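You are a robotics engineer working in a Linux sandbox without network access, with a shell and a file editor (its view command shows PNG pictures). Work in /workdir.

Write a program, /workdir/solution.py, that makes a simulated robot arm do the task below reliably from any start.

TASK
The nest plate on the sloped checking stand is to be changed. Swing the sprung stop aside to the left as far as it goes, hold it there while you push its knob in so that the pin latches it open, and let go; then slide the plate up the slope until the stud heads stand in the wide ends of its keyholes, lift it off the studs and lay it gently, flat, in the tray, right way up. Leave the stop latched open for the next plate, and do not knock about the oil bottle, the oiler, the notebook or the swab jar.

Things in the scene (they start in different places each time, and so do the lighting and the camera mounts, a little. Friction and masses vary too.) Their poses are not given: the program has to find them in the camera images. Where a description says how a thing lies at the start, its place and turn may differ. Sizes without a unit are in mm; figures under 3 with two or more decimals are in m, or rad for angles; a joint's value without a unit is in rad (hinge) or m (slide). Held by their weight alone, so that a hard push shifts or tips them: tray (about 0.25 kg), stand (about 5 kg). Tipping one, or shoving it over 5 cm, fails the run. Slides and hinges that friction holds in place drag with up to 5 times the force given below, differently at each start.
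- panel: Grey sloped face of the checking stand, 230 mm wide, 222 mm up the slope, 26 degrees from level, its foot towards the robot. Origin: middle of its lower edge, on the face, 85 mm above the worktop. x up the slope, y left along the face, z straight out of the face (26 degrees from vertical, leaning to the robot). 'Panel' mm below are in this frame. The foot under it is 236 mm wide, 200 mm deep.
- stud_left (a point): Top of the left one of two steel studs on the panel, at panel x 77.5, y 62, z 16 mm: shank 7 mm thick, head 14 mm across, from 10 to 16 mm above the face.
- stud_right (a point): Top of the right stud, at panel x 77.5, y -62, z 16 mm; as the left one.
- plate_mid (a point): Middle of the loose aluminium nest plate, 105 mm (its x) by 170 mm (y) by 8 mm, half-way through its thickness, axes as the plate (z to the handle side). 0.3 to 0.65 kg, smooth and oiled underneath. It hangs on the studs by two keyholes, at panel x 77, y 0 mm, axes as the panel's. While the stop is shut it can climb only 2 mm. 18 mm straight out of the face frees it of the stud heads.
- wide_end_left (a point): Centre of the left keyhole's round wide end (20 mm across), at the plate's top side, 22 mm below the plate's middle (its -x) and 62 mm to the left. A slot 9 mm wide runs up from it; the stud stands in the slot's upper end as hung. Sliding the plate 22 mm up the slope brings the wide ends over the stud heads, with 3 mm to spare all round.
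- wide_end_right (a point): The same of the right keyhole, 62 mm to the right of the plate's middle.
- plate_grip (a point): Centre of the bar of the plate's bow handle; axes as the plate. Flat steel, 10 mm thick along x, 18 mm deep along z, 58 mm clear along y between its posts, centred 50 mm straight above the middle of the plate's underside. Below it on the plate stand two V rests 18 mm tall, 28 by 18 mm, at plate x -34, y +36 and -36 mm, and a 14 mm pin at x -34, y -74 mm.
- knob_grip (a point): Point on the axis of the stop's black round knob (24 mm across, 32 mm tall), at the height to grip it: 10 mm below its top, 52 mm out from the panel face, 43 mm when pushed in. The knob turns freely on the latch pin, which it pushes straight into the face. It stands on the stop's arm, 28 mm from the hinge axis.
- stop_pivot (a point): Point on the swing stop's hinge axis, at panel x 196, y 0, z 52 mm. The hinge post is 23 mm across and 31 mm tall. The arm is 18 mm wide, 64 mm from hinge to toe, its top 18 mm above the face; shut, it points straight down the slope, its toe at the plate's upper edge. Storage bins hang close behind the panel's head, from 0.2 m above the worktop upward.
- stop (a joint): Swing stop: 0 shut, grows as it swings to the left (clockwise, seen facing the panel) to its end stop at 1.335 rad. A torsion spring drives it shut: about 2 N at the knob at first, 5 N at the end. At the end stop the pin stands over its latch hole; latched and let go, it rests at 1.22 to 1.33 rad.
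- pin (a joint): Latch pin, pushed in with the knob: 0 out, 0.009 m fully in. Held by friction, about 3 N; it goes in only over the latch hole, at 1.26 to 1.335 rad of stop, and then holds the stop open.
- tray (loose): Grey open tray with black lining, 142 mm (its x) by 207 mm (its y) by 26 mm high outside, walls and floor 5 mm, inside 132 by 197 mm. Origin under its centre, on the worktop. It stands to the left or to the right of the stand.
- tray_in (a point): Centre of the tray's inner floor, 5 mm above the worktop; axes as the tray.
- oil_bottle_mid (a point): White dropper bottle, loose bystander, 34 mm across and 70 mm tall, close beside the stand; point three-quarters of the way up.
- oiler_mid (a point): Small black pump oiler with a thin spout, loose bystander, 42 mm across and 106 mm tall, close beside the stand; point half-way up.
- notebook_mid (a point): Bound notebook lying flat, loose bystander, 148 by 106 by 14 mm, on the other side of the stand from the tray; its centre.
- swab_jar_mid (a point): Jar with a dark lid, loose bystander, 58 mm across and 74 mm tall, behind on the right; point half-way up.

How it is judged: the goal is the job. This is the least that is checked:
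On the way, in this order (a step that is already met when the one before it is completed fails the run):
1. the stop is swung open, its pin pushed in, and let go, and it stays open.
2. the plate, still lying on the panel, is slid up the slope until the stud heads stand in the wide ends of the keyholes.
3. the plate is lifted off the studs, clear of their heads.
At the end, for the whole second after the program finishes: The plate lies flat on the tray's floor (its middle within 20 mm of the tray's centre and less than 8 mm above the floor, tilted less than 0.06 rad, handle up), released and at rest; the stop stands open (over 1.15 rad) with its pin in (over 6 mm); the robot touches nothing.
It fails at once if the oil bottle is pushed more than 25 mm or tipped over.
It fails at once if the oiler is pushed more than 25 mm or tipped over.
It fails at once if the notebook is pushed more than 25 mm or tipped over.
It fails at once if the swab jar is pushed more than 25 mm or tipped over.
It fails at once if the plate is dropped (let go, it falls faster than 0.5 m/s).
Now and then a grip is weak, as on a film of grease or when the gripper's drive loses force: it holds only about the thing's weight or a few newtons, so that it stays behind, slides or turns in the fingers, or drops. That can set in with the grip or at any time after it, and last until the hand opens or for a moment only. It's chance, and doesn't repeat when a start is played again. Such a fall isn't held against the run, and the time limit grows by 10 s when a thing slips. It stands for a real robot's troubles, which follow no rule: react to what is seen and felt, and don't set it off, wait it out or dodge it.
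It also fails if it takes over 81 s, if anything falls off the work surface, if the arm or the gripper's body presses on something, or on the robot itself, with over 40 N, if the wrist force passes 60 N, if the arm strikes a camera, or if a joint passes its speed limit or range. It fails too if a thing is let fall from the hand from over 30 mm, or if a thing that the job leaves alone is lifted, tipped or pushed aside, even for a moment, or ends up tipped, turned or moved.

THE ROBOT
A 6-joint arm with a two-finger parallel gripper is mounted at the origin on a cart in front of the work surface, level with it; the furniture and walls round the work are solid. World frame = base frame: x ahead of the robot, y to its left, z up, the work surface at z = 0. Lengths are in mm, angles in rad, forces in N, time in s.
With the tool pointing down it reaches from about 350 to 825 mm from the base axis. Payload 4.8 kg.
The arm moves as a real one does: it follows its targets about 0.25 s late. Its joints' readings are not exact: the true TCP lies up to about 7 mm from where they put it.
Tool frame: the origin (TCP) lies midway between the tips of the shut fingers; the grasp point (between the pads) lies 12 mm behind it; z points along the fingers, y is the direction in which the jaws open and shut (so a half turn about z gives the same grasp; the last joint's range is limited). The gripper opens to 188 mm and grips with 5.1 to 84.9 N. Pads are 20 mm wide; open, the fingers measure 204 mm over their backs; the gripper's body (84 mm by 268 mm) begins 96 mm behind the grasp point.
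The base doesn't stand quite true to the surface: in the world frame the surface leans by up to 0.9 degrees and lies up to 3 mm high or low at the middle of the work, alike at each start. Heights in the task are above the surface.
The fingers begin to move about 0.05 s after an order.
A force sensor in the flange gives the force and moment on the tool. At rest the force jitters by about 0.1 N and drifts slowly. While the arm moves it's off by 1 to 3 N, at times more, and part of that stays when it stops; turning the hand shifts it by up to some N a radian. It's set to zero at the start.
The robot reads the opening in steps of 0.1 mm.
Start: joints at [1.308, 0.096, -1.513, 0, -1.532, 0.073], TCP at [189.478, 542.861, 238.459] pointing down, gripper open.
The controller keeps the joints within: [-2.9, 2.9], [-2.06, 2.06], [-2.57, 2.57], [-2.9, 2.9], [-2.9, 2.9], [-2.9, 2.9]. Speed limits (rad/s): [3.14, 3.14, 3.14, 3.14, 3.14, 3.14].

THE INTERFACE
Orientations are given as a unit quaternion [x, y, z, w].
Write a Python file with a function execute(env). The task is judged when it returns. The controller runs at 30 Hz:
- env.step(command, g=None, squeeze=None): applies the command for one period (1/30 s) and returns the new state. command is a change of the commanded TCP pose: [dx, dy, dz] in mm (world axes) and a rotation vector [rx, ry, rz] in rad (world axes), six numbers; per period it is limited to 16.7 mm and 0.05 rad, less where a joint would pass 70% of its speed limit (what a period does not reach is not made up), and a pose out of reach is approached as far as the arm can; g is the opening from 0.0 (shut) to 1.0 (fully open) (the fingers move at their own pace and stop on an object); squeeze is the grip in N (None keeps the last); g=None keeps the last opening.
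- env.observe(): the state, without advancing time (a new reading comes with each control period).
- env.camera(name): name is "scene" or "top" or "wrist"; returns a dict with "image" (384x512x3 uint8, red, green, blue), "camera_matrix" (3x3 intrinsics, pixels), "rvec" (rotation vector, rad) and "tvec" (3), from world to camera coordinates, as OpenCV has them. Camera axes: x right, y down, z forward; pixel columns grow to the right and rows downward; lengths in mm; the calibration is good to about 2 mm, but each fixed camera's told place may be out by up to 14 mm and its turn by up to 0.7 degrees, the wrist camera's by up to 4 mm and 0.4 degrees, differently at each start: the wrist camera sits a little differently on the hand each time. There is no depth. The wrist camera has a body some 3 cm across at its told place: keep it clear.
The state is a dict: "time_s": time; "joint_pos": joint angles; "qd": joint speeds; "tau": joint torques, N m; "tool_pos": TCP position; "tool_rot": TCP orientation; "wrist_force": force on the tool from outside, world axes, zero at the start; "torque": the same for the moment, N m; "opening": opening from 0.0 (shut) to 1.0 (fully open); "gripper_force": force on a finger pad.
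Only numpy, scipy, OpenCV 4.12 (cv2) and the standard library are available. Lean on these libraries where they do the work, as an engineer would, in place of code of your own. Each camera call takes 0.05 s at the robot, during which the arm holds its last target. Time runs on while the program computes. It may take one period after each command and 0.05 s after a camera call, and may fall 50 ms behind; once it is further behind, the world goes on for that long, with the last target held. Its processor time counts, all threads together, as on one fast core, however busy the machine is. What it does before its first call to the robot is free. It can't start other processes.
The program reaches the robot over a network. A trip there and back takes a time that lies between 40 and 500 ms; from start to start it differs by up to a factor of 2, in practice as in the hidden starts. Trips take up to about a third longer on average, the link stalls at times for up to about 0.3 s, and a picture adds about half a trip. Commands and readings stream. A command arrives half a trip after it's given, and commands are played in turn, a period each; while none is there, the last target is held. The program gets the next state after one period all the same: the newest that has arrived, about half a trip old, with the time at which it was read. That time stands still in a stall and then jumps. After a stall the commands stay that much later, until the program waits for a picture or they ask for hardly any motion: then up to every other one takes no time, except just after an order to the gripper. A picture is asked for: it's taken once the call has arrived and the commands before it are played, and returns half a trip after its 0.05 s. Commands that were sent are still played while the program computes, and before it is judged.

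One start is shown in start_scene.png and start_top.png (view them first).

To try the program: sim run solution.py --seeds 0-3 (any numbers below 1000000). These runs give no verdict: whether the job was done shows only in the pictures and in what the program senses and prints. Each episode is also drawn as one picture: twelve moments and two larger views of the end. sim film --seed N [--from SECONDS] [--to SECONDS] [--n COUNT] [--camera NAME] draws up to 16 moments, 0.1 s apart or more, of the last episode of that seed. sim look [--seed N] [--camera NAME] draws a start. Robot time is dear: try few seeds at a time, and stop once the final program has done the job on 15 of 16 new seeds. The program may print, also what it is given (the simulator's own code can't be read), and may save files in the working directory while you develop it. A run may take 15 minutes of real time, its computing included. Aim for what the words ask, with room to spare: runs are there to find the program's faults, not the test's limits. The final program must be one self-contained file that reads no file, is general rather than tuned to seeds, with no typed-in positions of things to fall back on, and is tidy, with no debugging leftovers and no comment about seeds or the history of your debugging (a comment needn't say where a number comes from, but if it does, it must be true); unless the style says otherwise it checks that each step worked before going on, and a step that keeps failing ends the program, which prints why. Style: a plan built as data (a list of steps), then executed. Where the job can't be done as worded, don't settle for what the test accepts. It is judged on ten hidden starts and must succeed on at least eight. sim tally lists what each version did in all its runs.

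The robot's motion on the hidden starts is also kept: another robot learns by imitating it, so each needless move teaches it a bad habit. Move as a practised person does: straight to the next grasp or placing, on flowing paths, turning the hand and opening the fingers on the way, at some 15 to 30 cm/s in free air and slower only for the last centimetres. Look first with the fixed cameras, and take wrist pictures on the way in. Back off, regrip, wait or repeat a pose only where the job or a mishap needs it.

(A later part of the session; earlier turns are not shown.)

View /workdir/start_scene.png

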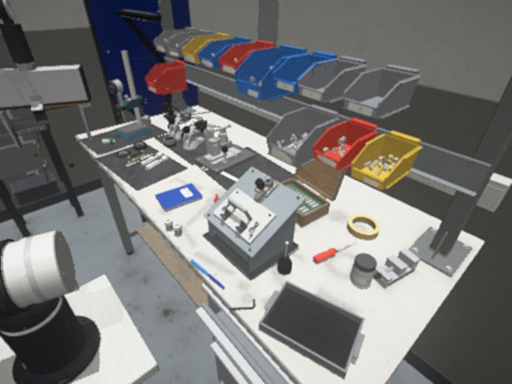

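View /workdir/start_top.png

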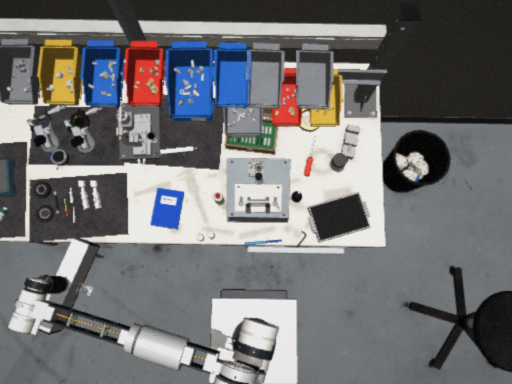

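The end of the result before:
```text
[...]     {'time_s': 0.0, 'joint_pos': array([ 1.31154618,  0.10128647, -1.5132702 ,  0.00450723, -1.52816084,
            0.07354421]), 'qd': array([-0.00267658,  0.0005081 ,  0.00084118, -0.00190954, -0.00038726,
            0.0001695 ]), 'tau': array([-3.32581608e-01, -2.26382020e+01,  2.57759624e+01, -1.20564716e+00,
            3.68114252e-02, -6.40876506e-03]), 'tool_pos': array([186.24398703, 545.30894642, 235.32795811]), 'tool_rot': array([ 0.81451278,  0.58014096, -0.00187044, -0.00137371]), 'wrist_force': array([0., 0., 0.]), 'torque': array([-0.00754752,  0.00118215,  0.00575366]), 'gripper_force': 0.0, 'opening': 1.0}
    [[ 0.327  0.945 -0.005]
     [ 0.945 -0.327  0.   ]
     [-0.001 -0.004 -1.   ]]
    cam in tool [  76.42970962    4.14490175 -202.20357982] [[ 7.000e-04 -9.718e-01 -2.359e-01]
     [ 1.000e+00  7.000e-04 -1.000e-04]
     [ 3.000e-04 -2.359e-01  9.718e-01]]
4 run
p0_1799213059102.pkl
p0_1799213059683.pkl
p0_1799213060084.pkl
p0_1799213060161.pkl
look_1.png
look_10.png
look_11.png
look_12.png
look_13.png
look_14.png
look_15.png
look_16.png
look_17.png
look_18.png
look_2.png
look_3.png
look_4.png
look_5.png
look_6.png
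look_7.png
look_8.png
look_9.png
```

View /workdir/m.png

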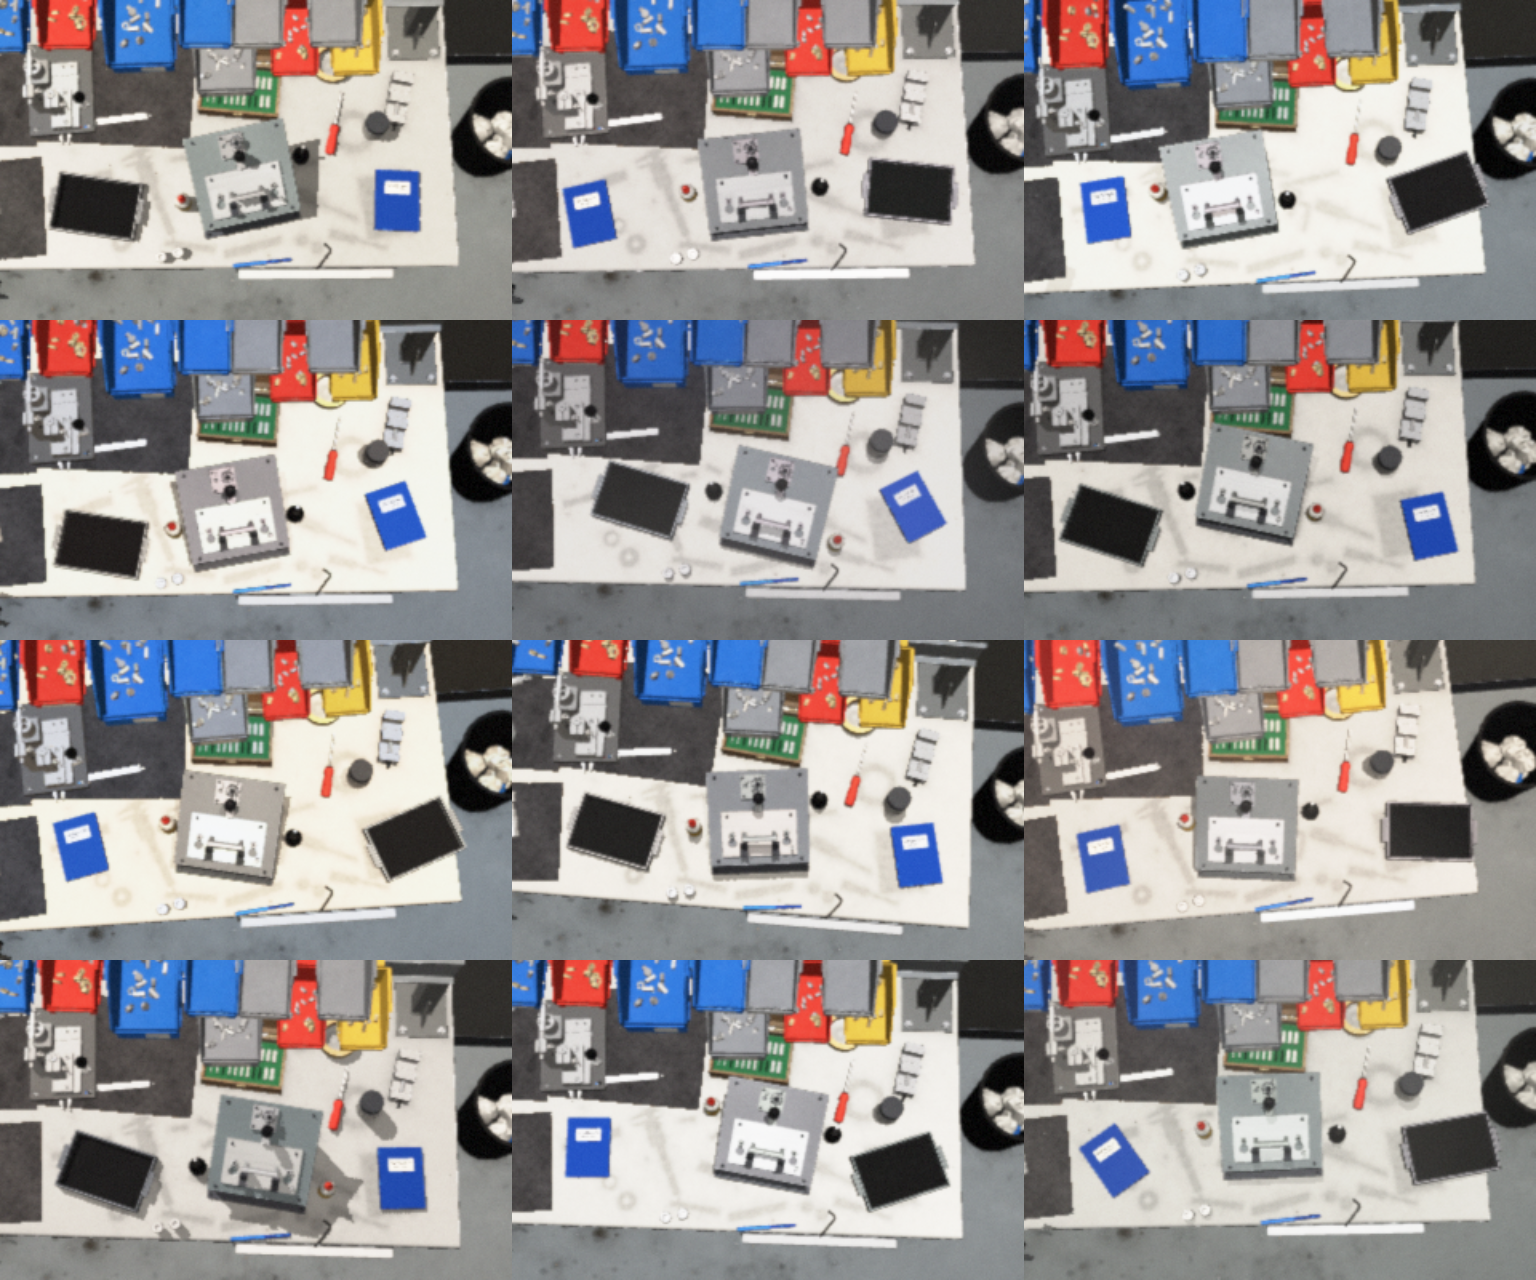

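```bash
cd /workdir; cat > coarse.py <<'E'
import numpy as np, cv2
from scipy.spatial.transform import Rotation as Rot
SLOPE=np.radians(26)
def pose(R=np.eye(3),p=(0,0,0)):
    T=np.eye(4);T[:3,:3]=R;T[:3,3]=p;return T
def rot(v): return Rot.from_rotvec(v).as_matrix()
def apply(T,P): return np.asarray(P,float)@T[:3,:3].T+T[:3,3]
def panel_pose(x,y,yaw): return pose(rot([0,0,yaw])@rot([0,-SLOPE,0]),[x,y,85])
class View:
    def __init__(s,c):
        s.rgb=c['image'];s.K=np.array(c['camera_matrix'],float)
        s.T=np.linalg.inv(pose(rot(np.ravel(c['rvec'])),np.ravel(c['tvec'])))
        s.grey=cv2.cvtColor(s.rgb,cv2.COLOR_RGB2GRAY).astype(np.float32)
    def project(s,P):
        q=(np.asarray(P,float)-s.T[:3,3])@s.T[:3,:3]@s.K.T
        return q[...,:2]/q[...,2:]
    def on_level(s,uv,z):
        d=s.T[:3,:3]@np.linalg.solve(s.K,[uv[0],uv[1],1.]);return s.T[:3,3]+d*(z-s.T[2,3])/d[2]
def rect(x0,x1,y0,y1,z): return np.array([[x0,y0,z],[x1,y0,z],[x1,y1,z],[x0,y1,z]],float)
def disc(x,y,z,r,n=24):
    a=np.arange(n)*2*np.pi/n;return np.c_[x+r*np.cos(a),y+r*np.sin(a),np.full(n,z)]
STAND=[(rect(0,222,-115,115,0),150),(rect(24.5,129.5,-85,85,8),225),(rect(29,57,27,45,26),70),(rect(29,57,-45,-27,26),70),(disc(168,0,55,13),20)]
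TRAY=[(rect(-85,85,-118,118,26),200),(rect(-71,71,-103.5,103.5,26),120),(rect(-66,66,-98.5,98.5,26),25)]
def search(v,faces,place,level,yaws,cell=4.,ok=None):
    xs=np.arange(250,900,cell);ys=np.arange(-700,700,cell)
    X,Y=np.meshgrid(xs,ys,indexing='ij')
    uv=v.project(np.stack([X,Y,np.full_like(X,level)],-1)).astype(np.float32)
    plan=cv2.remap(v.grey,uv[...,0],uv[...,1],cv2.INTER_LINEAR,borderMode=cv2.BORDER_REPLICATE)
    C=v.T[:3,3];best=(-1,)
    for yaw in yaws:
        T=place(550,0,yaw)
        pol=[]
        for P,g in faces:
            W=apply(T,P);W=C+(W-C)*((level-C[2])/(W[:,2:]-C[2]));pol.append((W[:,:2]-[550,0])/cell)
        lo=np.floor(np.vstack(pol).min(0));n=(np.ceil(np.vstack(pol).max(0))-lo+1).astype(int)
        t=np.zeros(n,np.uint8);m=np.zeros(n,np.uint8)
        for q,(P,g) in zip(pol,faces):
            q=np.round((q-lo)[:,::-1]*16).astype(np.int32)
            cv2.fillPoly(t,[q],g,cv2.LINE_8,4);cv2.fillPoly(m,[q],1,cv2.LINE_8,4)
        r=np.nan_to_num(cv2.matchTemplate(plan,t.astype(np.float32),cv2.TM_CCOEFF_NORMED,mask=m.astype(np.float32)),posinf=0,neginf=0)
        i=np.unravel_index(r.argmax(),r.shape)
        if r[i]>best[0]: best=(r[i],xs[0]+(i[0]-lo[0])*cell,ys[0]+(i[1]-lo[1])*cell,yaw)
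    return best
def tray_pose(x,y,yaw): return pose(rot([0,0,yaw]),[x,y,0])
if __name__=='__main__':
    import pickle,glob,time
    D=[pickle.load(open(f,'rb')) for f in sorted(glob.glob('d/p0*'))]
    cs=[d['top'] for d in D]
    for i in range(7,19): cs.append(dict(cs[0],image=cv2.imread(f'pics/look_{i}.png')[...,::-1].copy()))
    out=[]
    for c in cs:
        v=View(c);t=time.time()
        a=search(v,STAND,panel_pose,130,np.radians(np.arange(-30,31,4)))
        b=search(v,TRAY,tray_pose,26,np.radians(np.arange(-45,46,5)))
        print(np.round(a,2),np.round(b,2),time.time()-t)
        im=cv2.resize(v.rgb[...,::-1],None,fx=2,fy=2)
        for F,T in((STAND,panel_pose(*a[1:])),(TRAY,tray_pose(*b[1:]))):
            for P,g in F: cv2.polylines(im,[np.round(v.project(apply(T,P))*2+.5).astype(np.int32)],True,(0,255,0))
        out.append(im[240:520,240:840])
    cv2.imwrite('m.png',np.vstack([np.hstack(out[i:i+3]) for i in range(0,15,3)]))
E
python3 coarse.py; python3 -c "
import pickle,glob,cv2,numpy as np
from coarse import *
d=pickle.load(open(sorted(glob.glob('d/p0*'))[0],'rb'))
print(View(d['top']).T[:3,3])
a=cv2.resize(d['scene']['image'][20:260,200:440,::-1],None,fx=4,fy=4,interpolation=cv2.INTER_CUBIC)
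b=cv2.resize(d['top']['image'][20:260,160:400,::-1],None,fx=4,fy=4,interpolation=cv2.INTER_CUBIC)
cv2.imwrite('a.png',np.hstack([a,b]))"
```

View /workdir/m.png

View /workdir/a.png

```text
[ 7.0e-01  4.3e+02 -1.6e+01  3.0e-02] [ 9.30e-01  4.54e+02 -3.36e+02  9.00e-02] 0.262648344039917
[ 8.10e-01  4.86e+02  2.80e+01 -2.40e-01] [ 8.60e-01  5.42e+02 -4.16e+02 -4.40e-01] 0.26657629013061523
[ 6.7e-01  4.7e+02 -4.0e+00  2.4e-01] [ 9.20e-01  5.14e+02  3.76e+02 -1.70e-01] 0.264481782913208
[ 7.50e-01  4.38e+02 -4.00e+00  1.00e-01] [ 9.40e-01  5.30e+02 -3.64e+02 -9.00e-02] 0.24980640411376953
[6.20e-01 4.34e+02 0.00e+00 2.40e-01] [ 8.90e-01  4.82e+02  3.72e+02 -1.70e-01] 0.24480557441711426
[6.80e-01 4.14e+02 1.60e+01 1.00e-01] [ 9.30e-01  5.02e+02 -3.40e+02 -9.00e-02] 0.23668527603149414
[7.10e-01 4.14e+02 1.12e+02 1.70e-01] [ 8.90e-01  5.02e+02 -3.76e+02  3.50e-01] 0.23998475074768066
[7.50e-01 3.98e+02 2.80e+01 1.70e-01] [ 9.30e-01  4.42e+02  3.60e+02 -1.70e-01] 0.24225878715515137
[ 6.90e-01  4.14e+02 -4.00e+00 -2.40e-01] [ 9.20e-01  5.42e+02  2.96e+02 -2.60e-01] 0.2422327995300293
[ 7.7e-01  4.7e+02  7.6e+01 -2.4e-01] [ 9.40e-01  4.86e+02  3.96e+02 -3.50e-01] 0.2411518096923828
[ 7.40e-01  4.14e+02  7.20e+01 -1.70e-01] [ 8.80e-01  4.86e+02 -3.76e+02  4.40e-01] 0.23711562156677246
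[6.70e-01 4.26e+02 1.20e+01 3.00e-02] [ 9.20e-01  5.18e+02  3.56e+02 -2.60e-01] 0.23793816566467285
[ 7.50e-01  4.06e+02  7.60e+01 -3.00e-02] [   0.87  502.   -356.      0.  ] 0.23273372650146484
[ 6.60e-01  3.98e+02 -8.00e+00 -1.70e-01] [ 9.10e-01  4.70e+02  3.48e+02 -3.50e-01] 0.23325276374816895
[ 7.20e-01  4.42e+02  1.20e+01 -2.40e-01] [ 9.30e-01  4.58e+02 -3.16e+02  2.60e-01] 0.24279260635375977
[8.00e-01 4.62e+02 1.20e+01 3.00e-02] [ 8.70e-01  5.10e+02 -4.08e+02  1.70e-01] 0.24137544631958008
[ 256.88433112   -3.52831063 1788.03244168]
```

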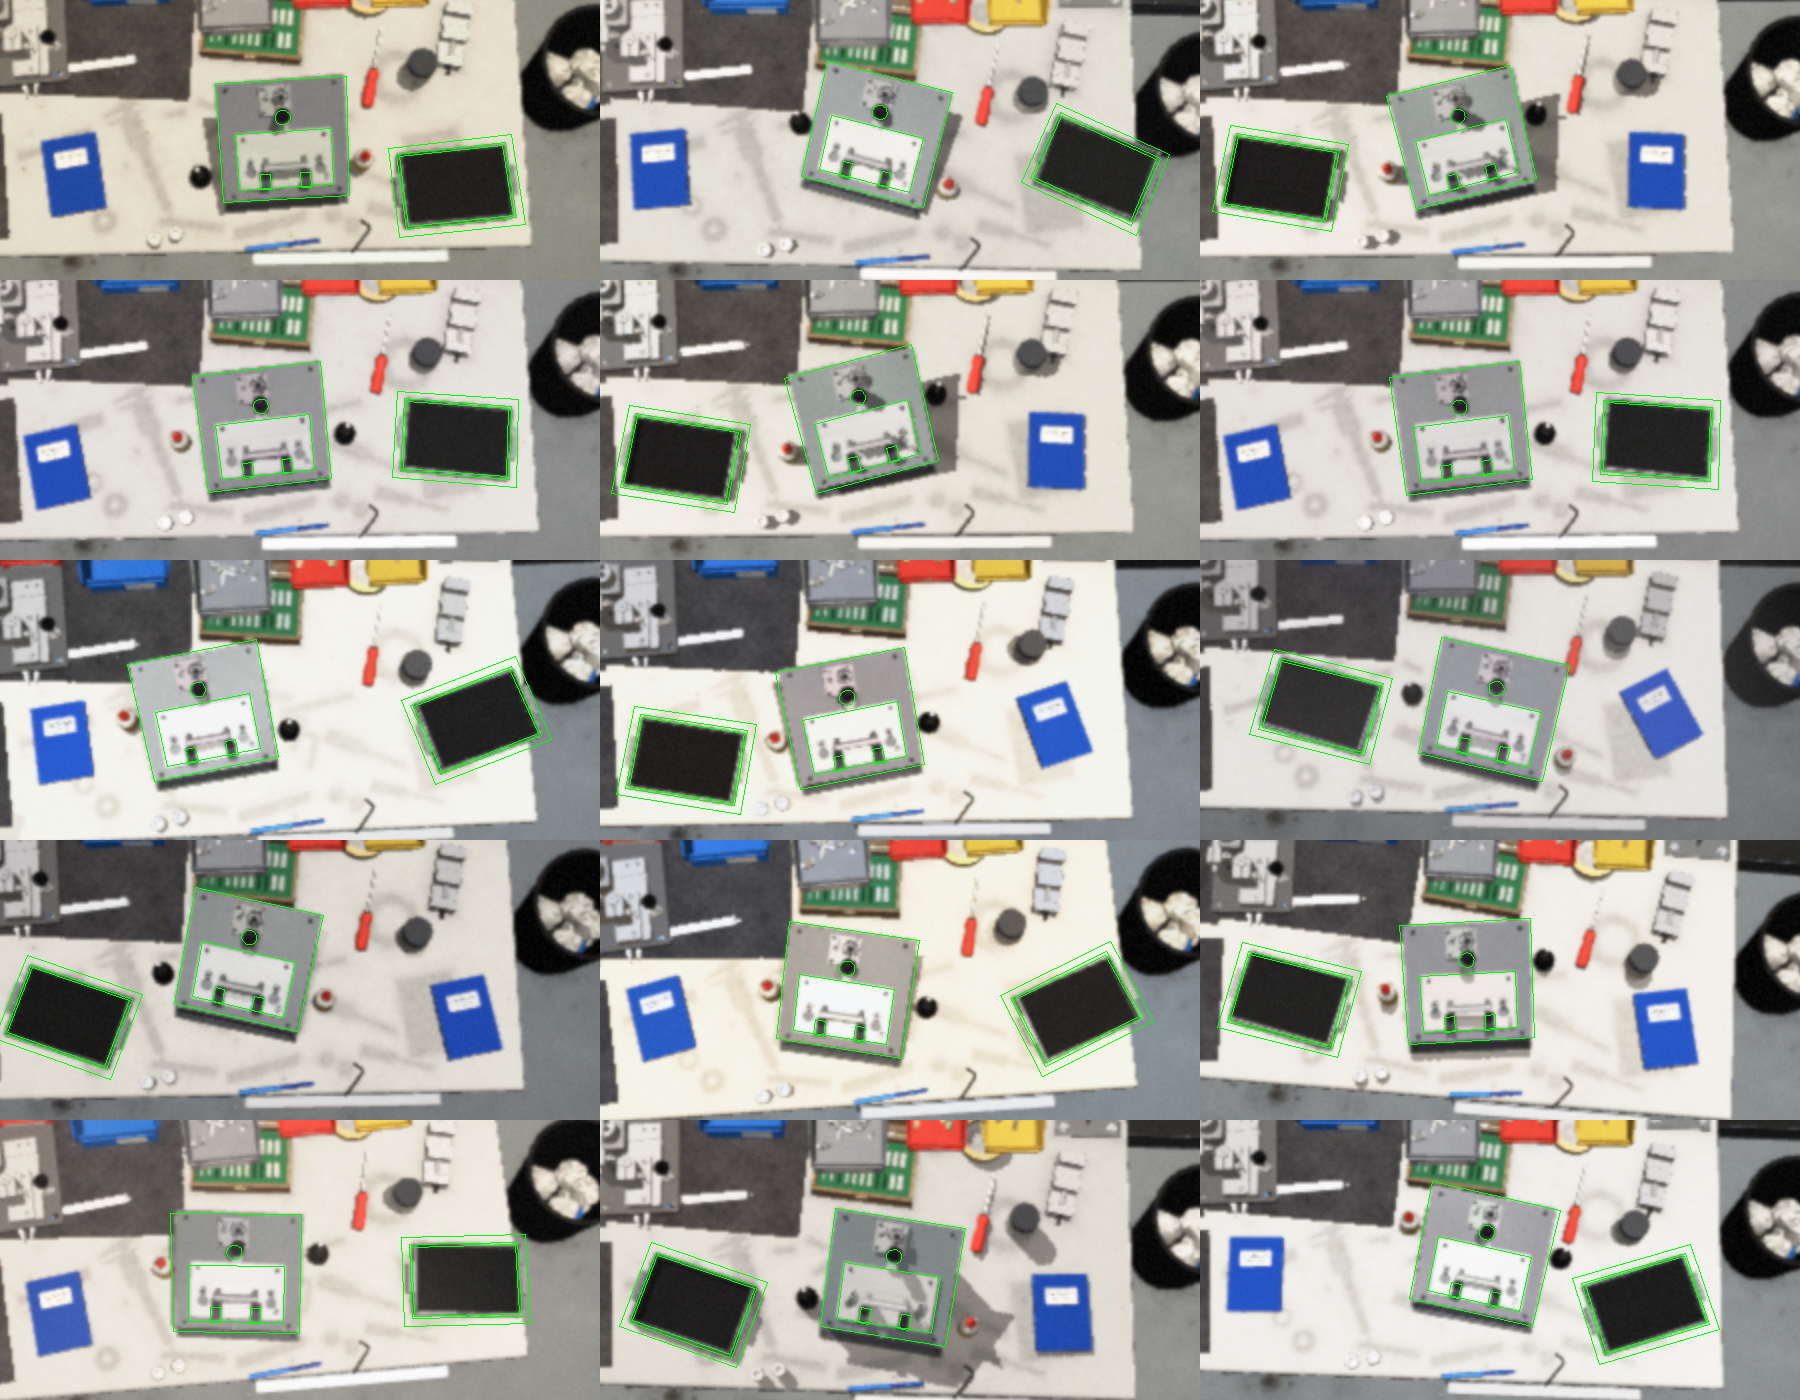

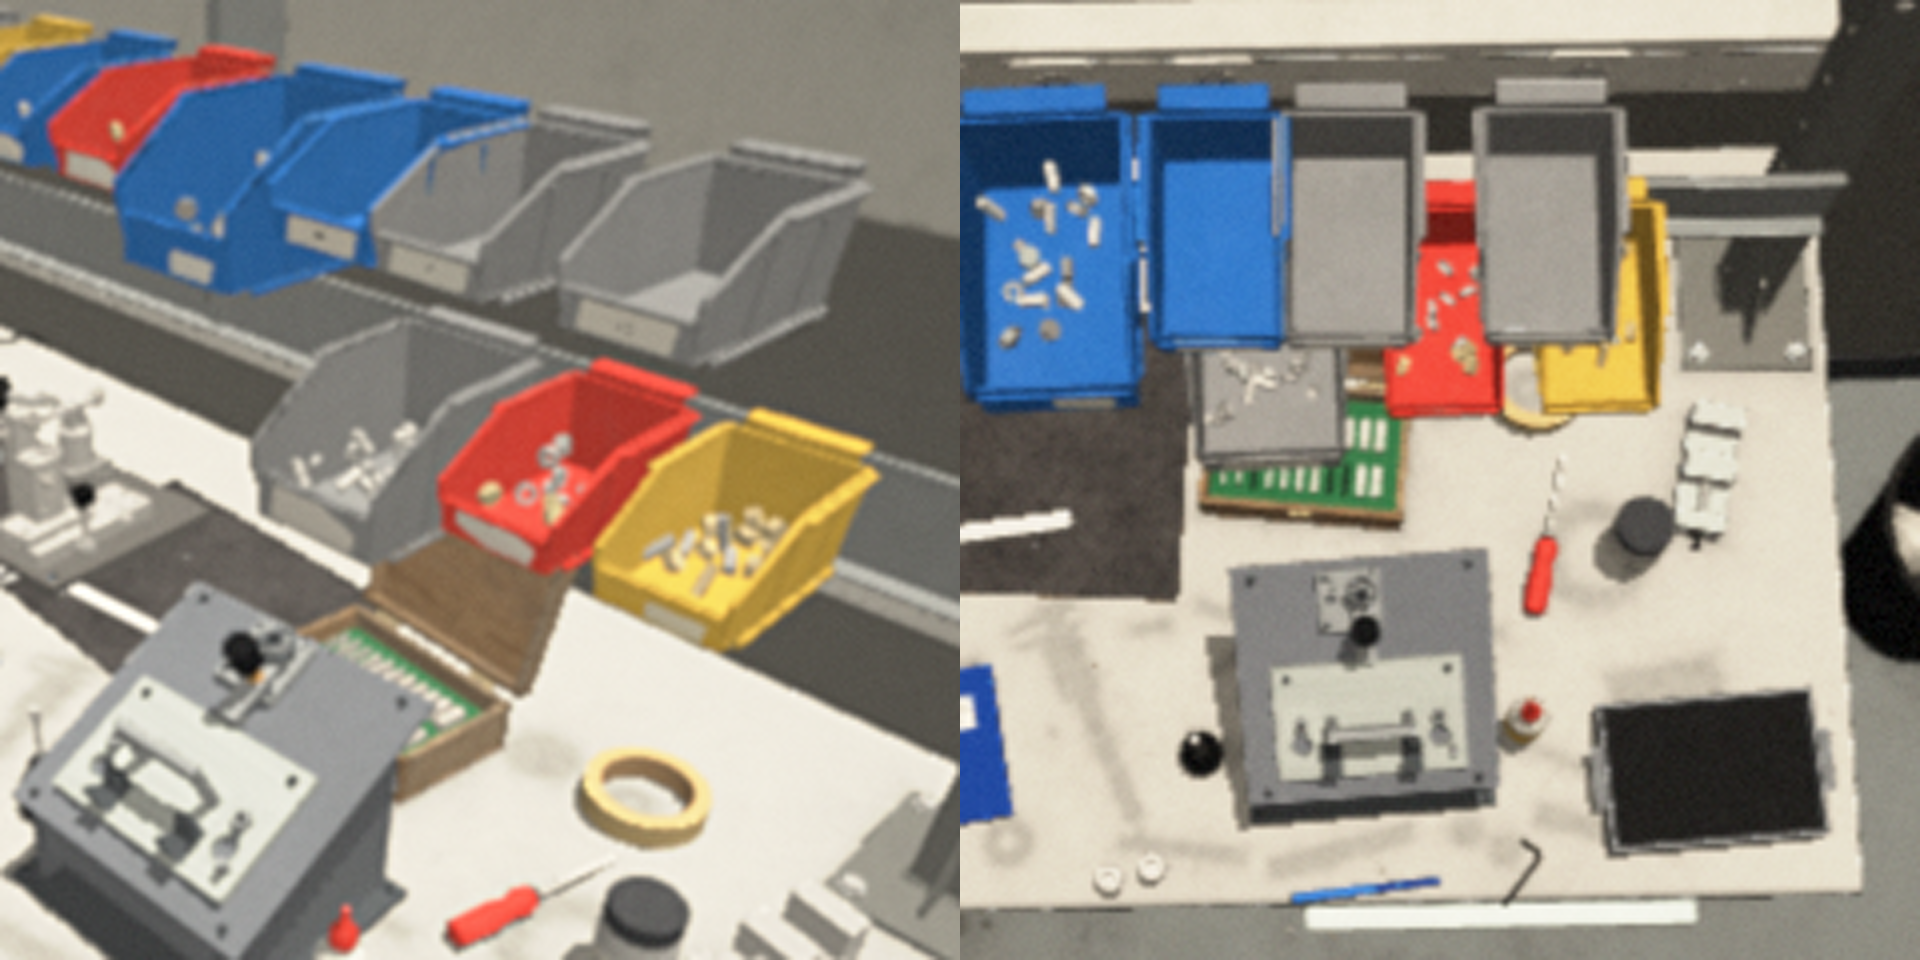

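```bash
cd /workdir; python3 -c "
import pickle,glob,cv2,numpy as np
from coarse import *
d=pickle.load(open(sorted(glob.glob('d/p0*'))[0],'rb'))
a,b=View(d['scene']),View(d['top'])
for n,u,w in [('lowgrey',(365,505),(380,455)),('upgrey',(485,255),(455,342)),('bigblue',(228,232),(178,392)),('panelcorner',(425,712),(528,548))]:
  X=cv2.triangulatePoints(a.K@np.linalg.inv(a.T)[:3],b.K@np.linalg.inv(b.T)[:3],np.array(u)/4.+[200,20],np.array(w)/4.+[160,20]);print(n,(X[:3]/X[3]).ravel().round())
"
cat > probe1.py <<'E'
import pickle,time
E
sed '/^if __name__/,$d' coarse.py >> probe1.py; cat >> probe1.py <<'E'
def execute(env):
    s=env.observe(); cmd=pose(Rot.from_quat(s['tool_rot']).as_matrix(),s['tool_pos']); log=[];shots=[]
    top=env.camera('top');v=View(top); w0=env.camera('wrist'); shots.append((w0,env.observe(),cmd.copy()))
    a=search(v,STAND,panel_pose,130,np.radians(np.arange(-30,31,4)));P=panel_pose(*a[1:]);print(a)
    b=search(v,TRAY,tray_pose,26,np.radians(np.arange(-45,46,5)))
    def go(T,dur,g=None,wait=0):
        nonlocal cmd
        n=int(dur*30);dp=T[:3,3]-cmd[:3,3];dr=Rot.from_matrix(T[:3,:3]@cmd[:3,:3].T).as_rotvec()
        u=np.linspace(0,1,n+1);u=u*u*(3-2*u)
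        for k in list(np.diff(u))+[0]*wait:
            s=env.step(np.r_[dp*k,dr*k],g=g);log.append((s,k,T))
        cmd=T.copy()
    def shot():
        c=env.camera('wrist');shots.append((c,env.observe(),cmd.copy()))
    D=rot([np.pi,0,0])
    def tp(p,turn=0): return P@pose(rot([0,0,turn])@D,p)
    go(tp([110,0,170]),3,g=.35);shot();go(cmd,.5);shot()
    go(tp([150,0,110]),1,wait=15);shot()
    go(tp([168,0,85]),.7,wait=15,g=.25);shot()
    go(tp([77,0,100],np.pi/2*np.sign(b[2])),2,wait=15,g=.25);shot()
    go(cmd,1,g=0);shot()
    pickle.dump(dict(top=top,shots=shots,log=log,P=P,tray=b),open(f'd/p1_{int(time.time()*1000)}.pkl','wb'))
    for c,s,T in shots: print(s['time_s'],(s['tool_pos']-T[:3,3]).round(2),s['wrist_force'].round(1),s['opening'],s['joint_pos'].round(2))
E
sim run probe1.py --seeds 1-3
python3 -c "
import pickle,glob,cv2,numpy as np
D=[pickle.load(open(f,'rb')) for f in sorted(glob.glob('d/p1*'))]
cv2.imwrite('m.png',np.vstack([np.hstack([d['shots'][i][0]['image'][...,::-1] for d in D]) for i in (1,3,4,5)]))"
```

View /workdir/m.png

```text
lowgrey [709.   0. 251.]
upgrey [740. -59. 440.]
bigblue [714. 153. 417.]
panelcorner [ 644. -127.  164.]
seed 1: ran (13.27 s, 0.22 s of it while the program computed)
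  peaks (forces smoothed over 0.04 s; joint_speed as a share of its limit): {'wrist_N': 1.43, 'joint_speed': 0.37}
  printed:
    (np.float32(0.70296794), np.float64(430.0), np.float64(-16.0), np.float64(0.03490658503988659))
    0.4167 [0.02 0.05 0.09] [ 0.3  0.8 -0.2] 1.0 [ 1.31  0.1  -1.51  0.   -1.53  0.07]
    3.9 [-2.52  0.75  1.62] [-7.8  0.1 -1. ] 0.3498883928571429 [ 0.08 -0.68 -2.11 -0.03 -1.26  0.05]
    4.6417 [ 3.15 -2.35  3.07] [-8.   0.2 -2.1] 0.3498883928571429 [ 0.07 -0.67 -2.1  -0.02 -1.25  0.04]
    6.4083 [ 3.12 -2.44  3.29] [-8.5  0.2 -1.6] 0.3498883928571429 [ 0.06 -0.49 -2.06 -0.02 -1.11  0.04]
    7.875 [ 3.14 -2.39  3.22] [-6.8  0.1 -1.3] 0.25 [ 0.06 -0.41 -2.03 -0.02 -1.06  0.03]
    10.6333 [ 3.61 -2.63  3.47] [-7.9  7.6 -2.5] 0.25 [ 0.06 -0.67 -2.25 -0.02 -1.12  1.61]
    11.9083 [ 3.23 -2.34  3.13] [-7.5  7.3 -2.3] 0.0022321428571428575 [ 0.06 -0.67 -2.25 -0.02 -1.12  1.61]
seed 2: ran (13.32 s, 0.25 s of it while the program computed)
  peaks (forces smoothed over 0.04 s; joint_speed as a share of its limit): {'wrist_N': 1.28, 'joint_speed': 0.38}
  printed:
    (np.float32(0.67420554), np.float64(470.0), np.float64(-4.0), np.float64(0.24434609527920614))
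    0.425 [0.04 0.05 0.08] [ 0.  -0.5 -0.1] 1.0 [ 1.31  0.1  -1.51  0.   -1.53  0.07]
    3.9333 [-2.7   0.87  1.76] [-1.5 -1.4  0.1] 0.3498883928571429 [ 0.02 -0.54 -2.02  0.1  -1.23 -0.24]
    4.6833 [ 3.17 -2.34  3.07] [-1.1 -1.2  0.7] 0.3498883928571429 [ 0.01 -0.53 -2.01  0.1  -1.22 -0.24]
    6.4667 [ 3.15 -2.48  3.26] [-1.6 -1.9 -0.3] 0.3498883928571429 [ 0.05 -0.37 -1.97  0.09 -1.1  -0.22]
    7.9333 [ 3.17 -2.48  3.21] [-2.3 -2.1 -0.4] 0.25 [ 0.06 -0.29 -1.94  0.09 -1.05 -0.21]
    10.6917 [ 3.83 -2.36  3.57] [0.8 0.9 1.2] 0.25 [ 0.   -0.53 -2.15  0.12 -1.08 -1.84]
    11.9417 [ 3.24 -2.51  3.14] [ 0.4 -0.1  0.8] 0.0022321428571428575 [ 0.   -0.53 -2.15  0.12 -1.08 -1.84]
seed 3: ran (12.91 s, 0.26 s of it while the program computed)
  peaks (forces smoothed over 0.04 s; joint_speed as a share of its limit): {'wrist_N': 1.33, 'joint_speed': 0.36}
  printed:
    (np.float32(0.75111514), np.float64(438.0), np.float64(-4.0), np.float64(0.10471975511965978))
    0.3333 [0.02 0.04 0.08] [-0.3  0.1  0.3] 1.0 [ 1.31  0.1  -1.51  0.   -1.53  0.07]
    3.8083 [-3.04  1.14  1.52] [ 0.5 -1.4 -0.1] 0.3498883928571429 [ 0.09 -0.65 -2.09  0.   -1.25 -0.02]
    4.5167 [ 3.13 -2.32  3.05] [-1.1 -1.9 -0.1] 0.3498883928571429 [ 0.08 -0.64 -2.09  0.01 -1.24 -0.03]
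    6.225 [ 3.1  -2.38  3.27] [-0.2 -1.4 -0. ] 0.3498883928571429 [ 0.08 -0.47 -2.04  0.01 -1.11 -0.02]
    7.6167 [ 3.12 -2.54  3.24] [-0.4 -2.4 -0.3] 0.25 [ 0.08 -0.39 -2.02  0.01 -1.06 -0.02]
    10.3417 [ 3.62 -2.45  3.46] [-1.9 -3.5 -1.4] 0.25 [ 0.07 -0.64 -2.23  0.01 -1.11  1.54]
    11.5667 [ 3.24 -2.51  3.15] [-2.2 -2.8 -1.3] 0.0022321428571428575 [ 0.07 -0.64 -2.23  0.01 -1.11  1.54]
seed 1 drawn, picture: /workdir/pics/film_7_1.png
seed 2 drawn, picture: /workdir/pics/film_7_2.png
seed 3 drawn, picture: /workdir/pics/film_7_3.png
3 run
```

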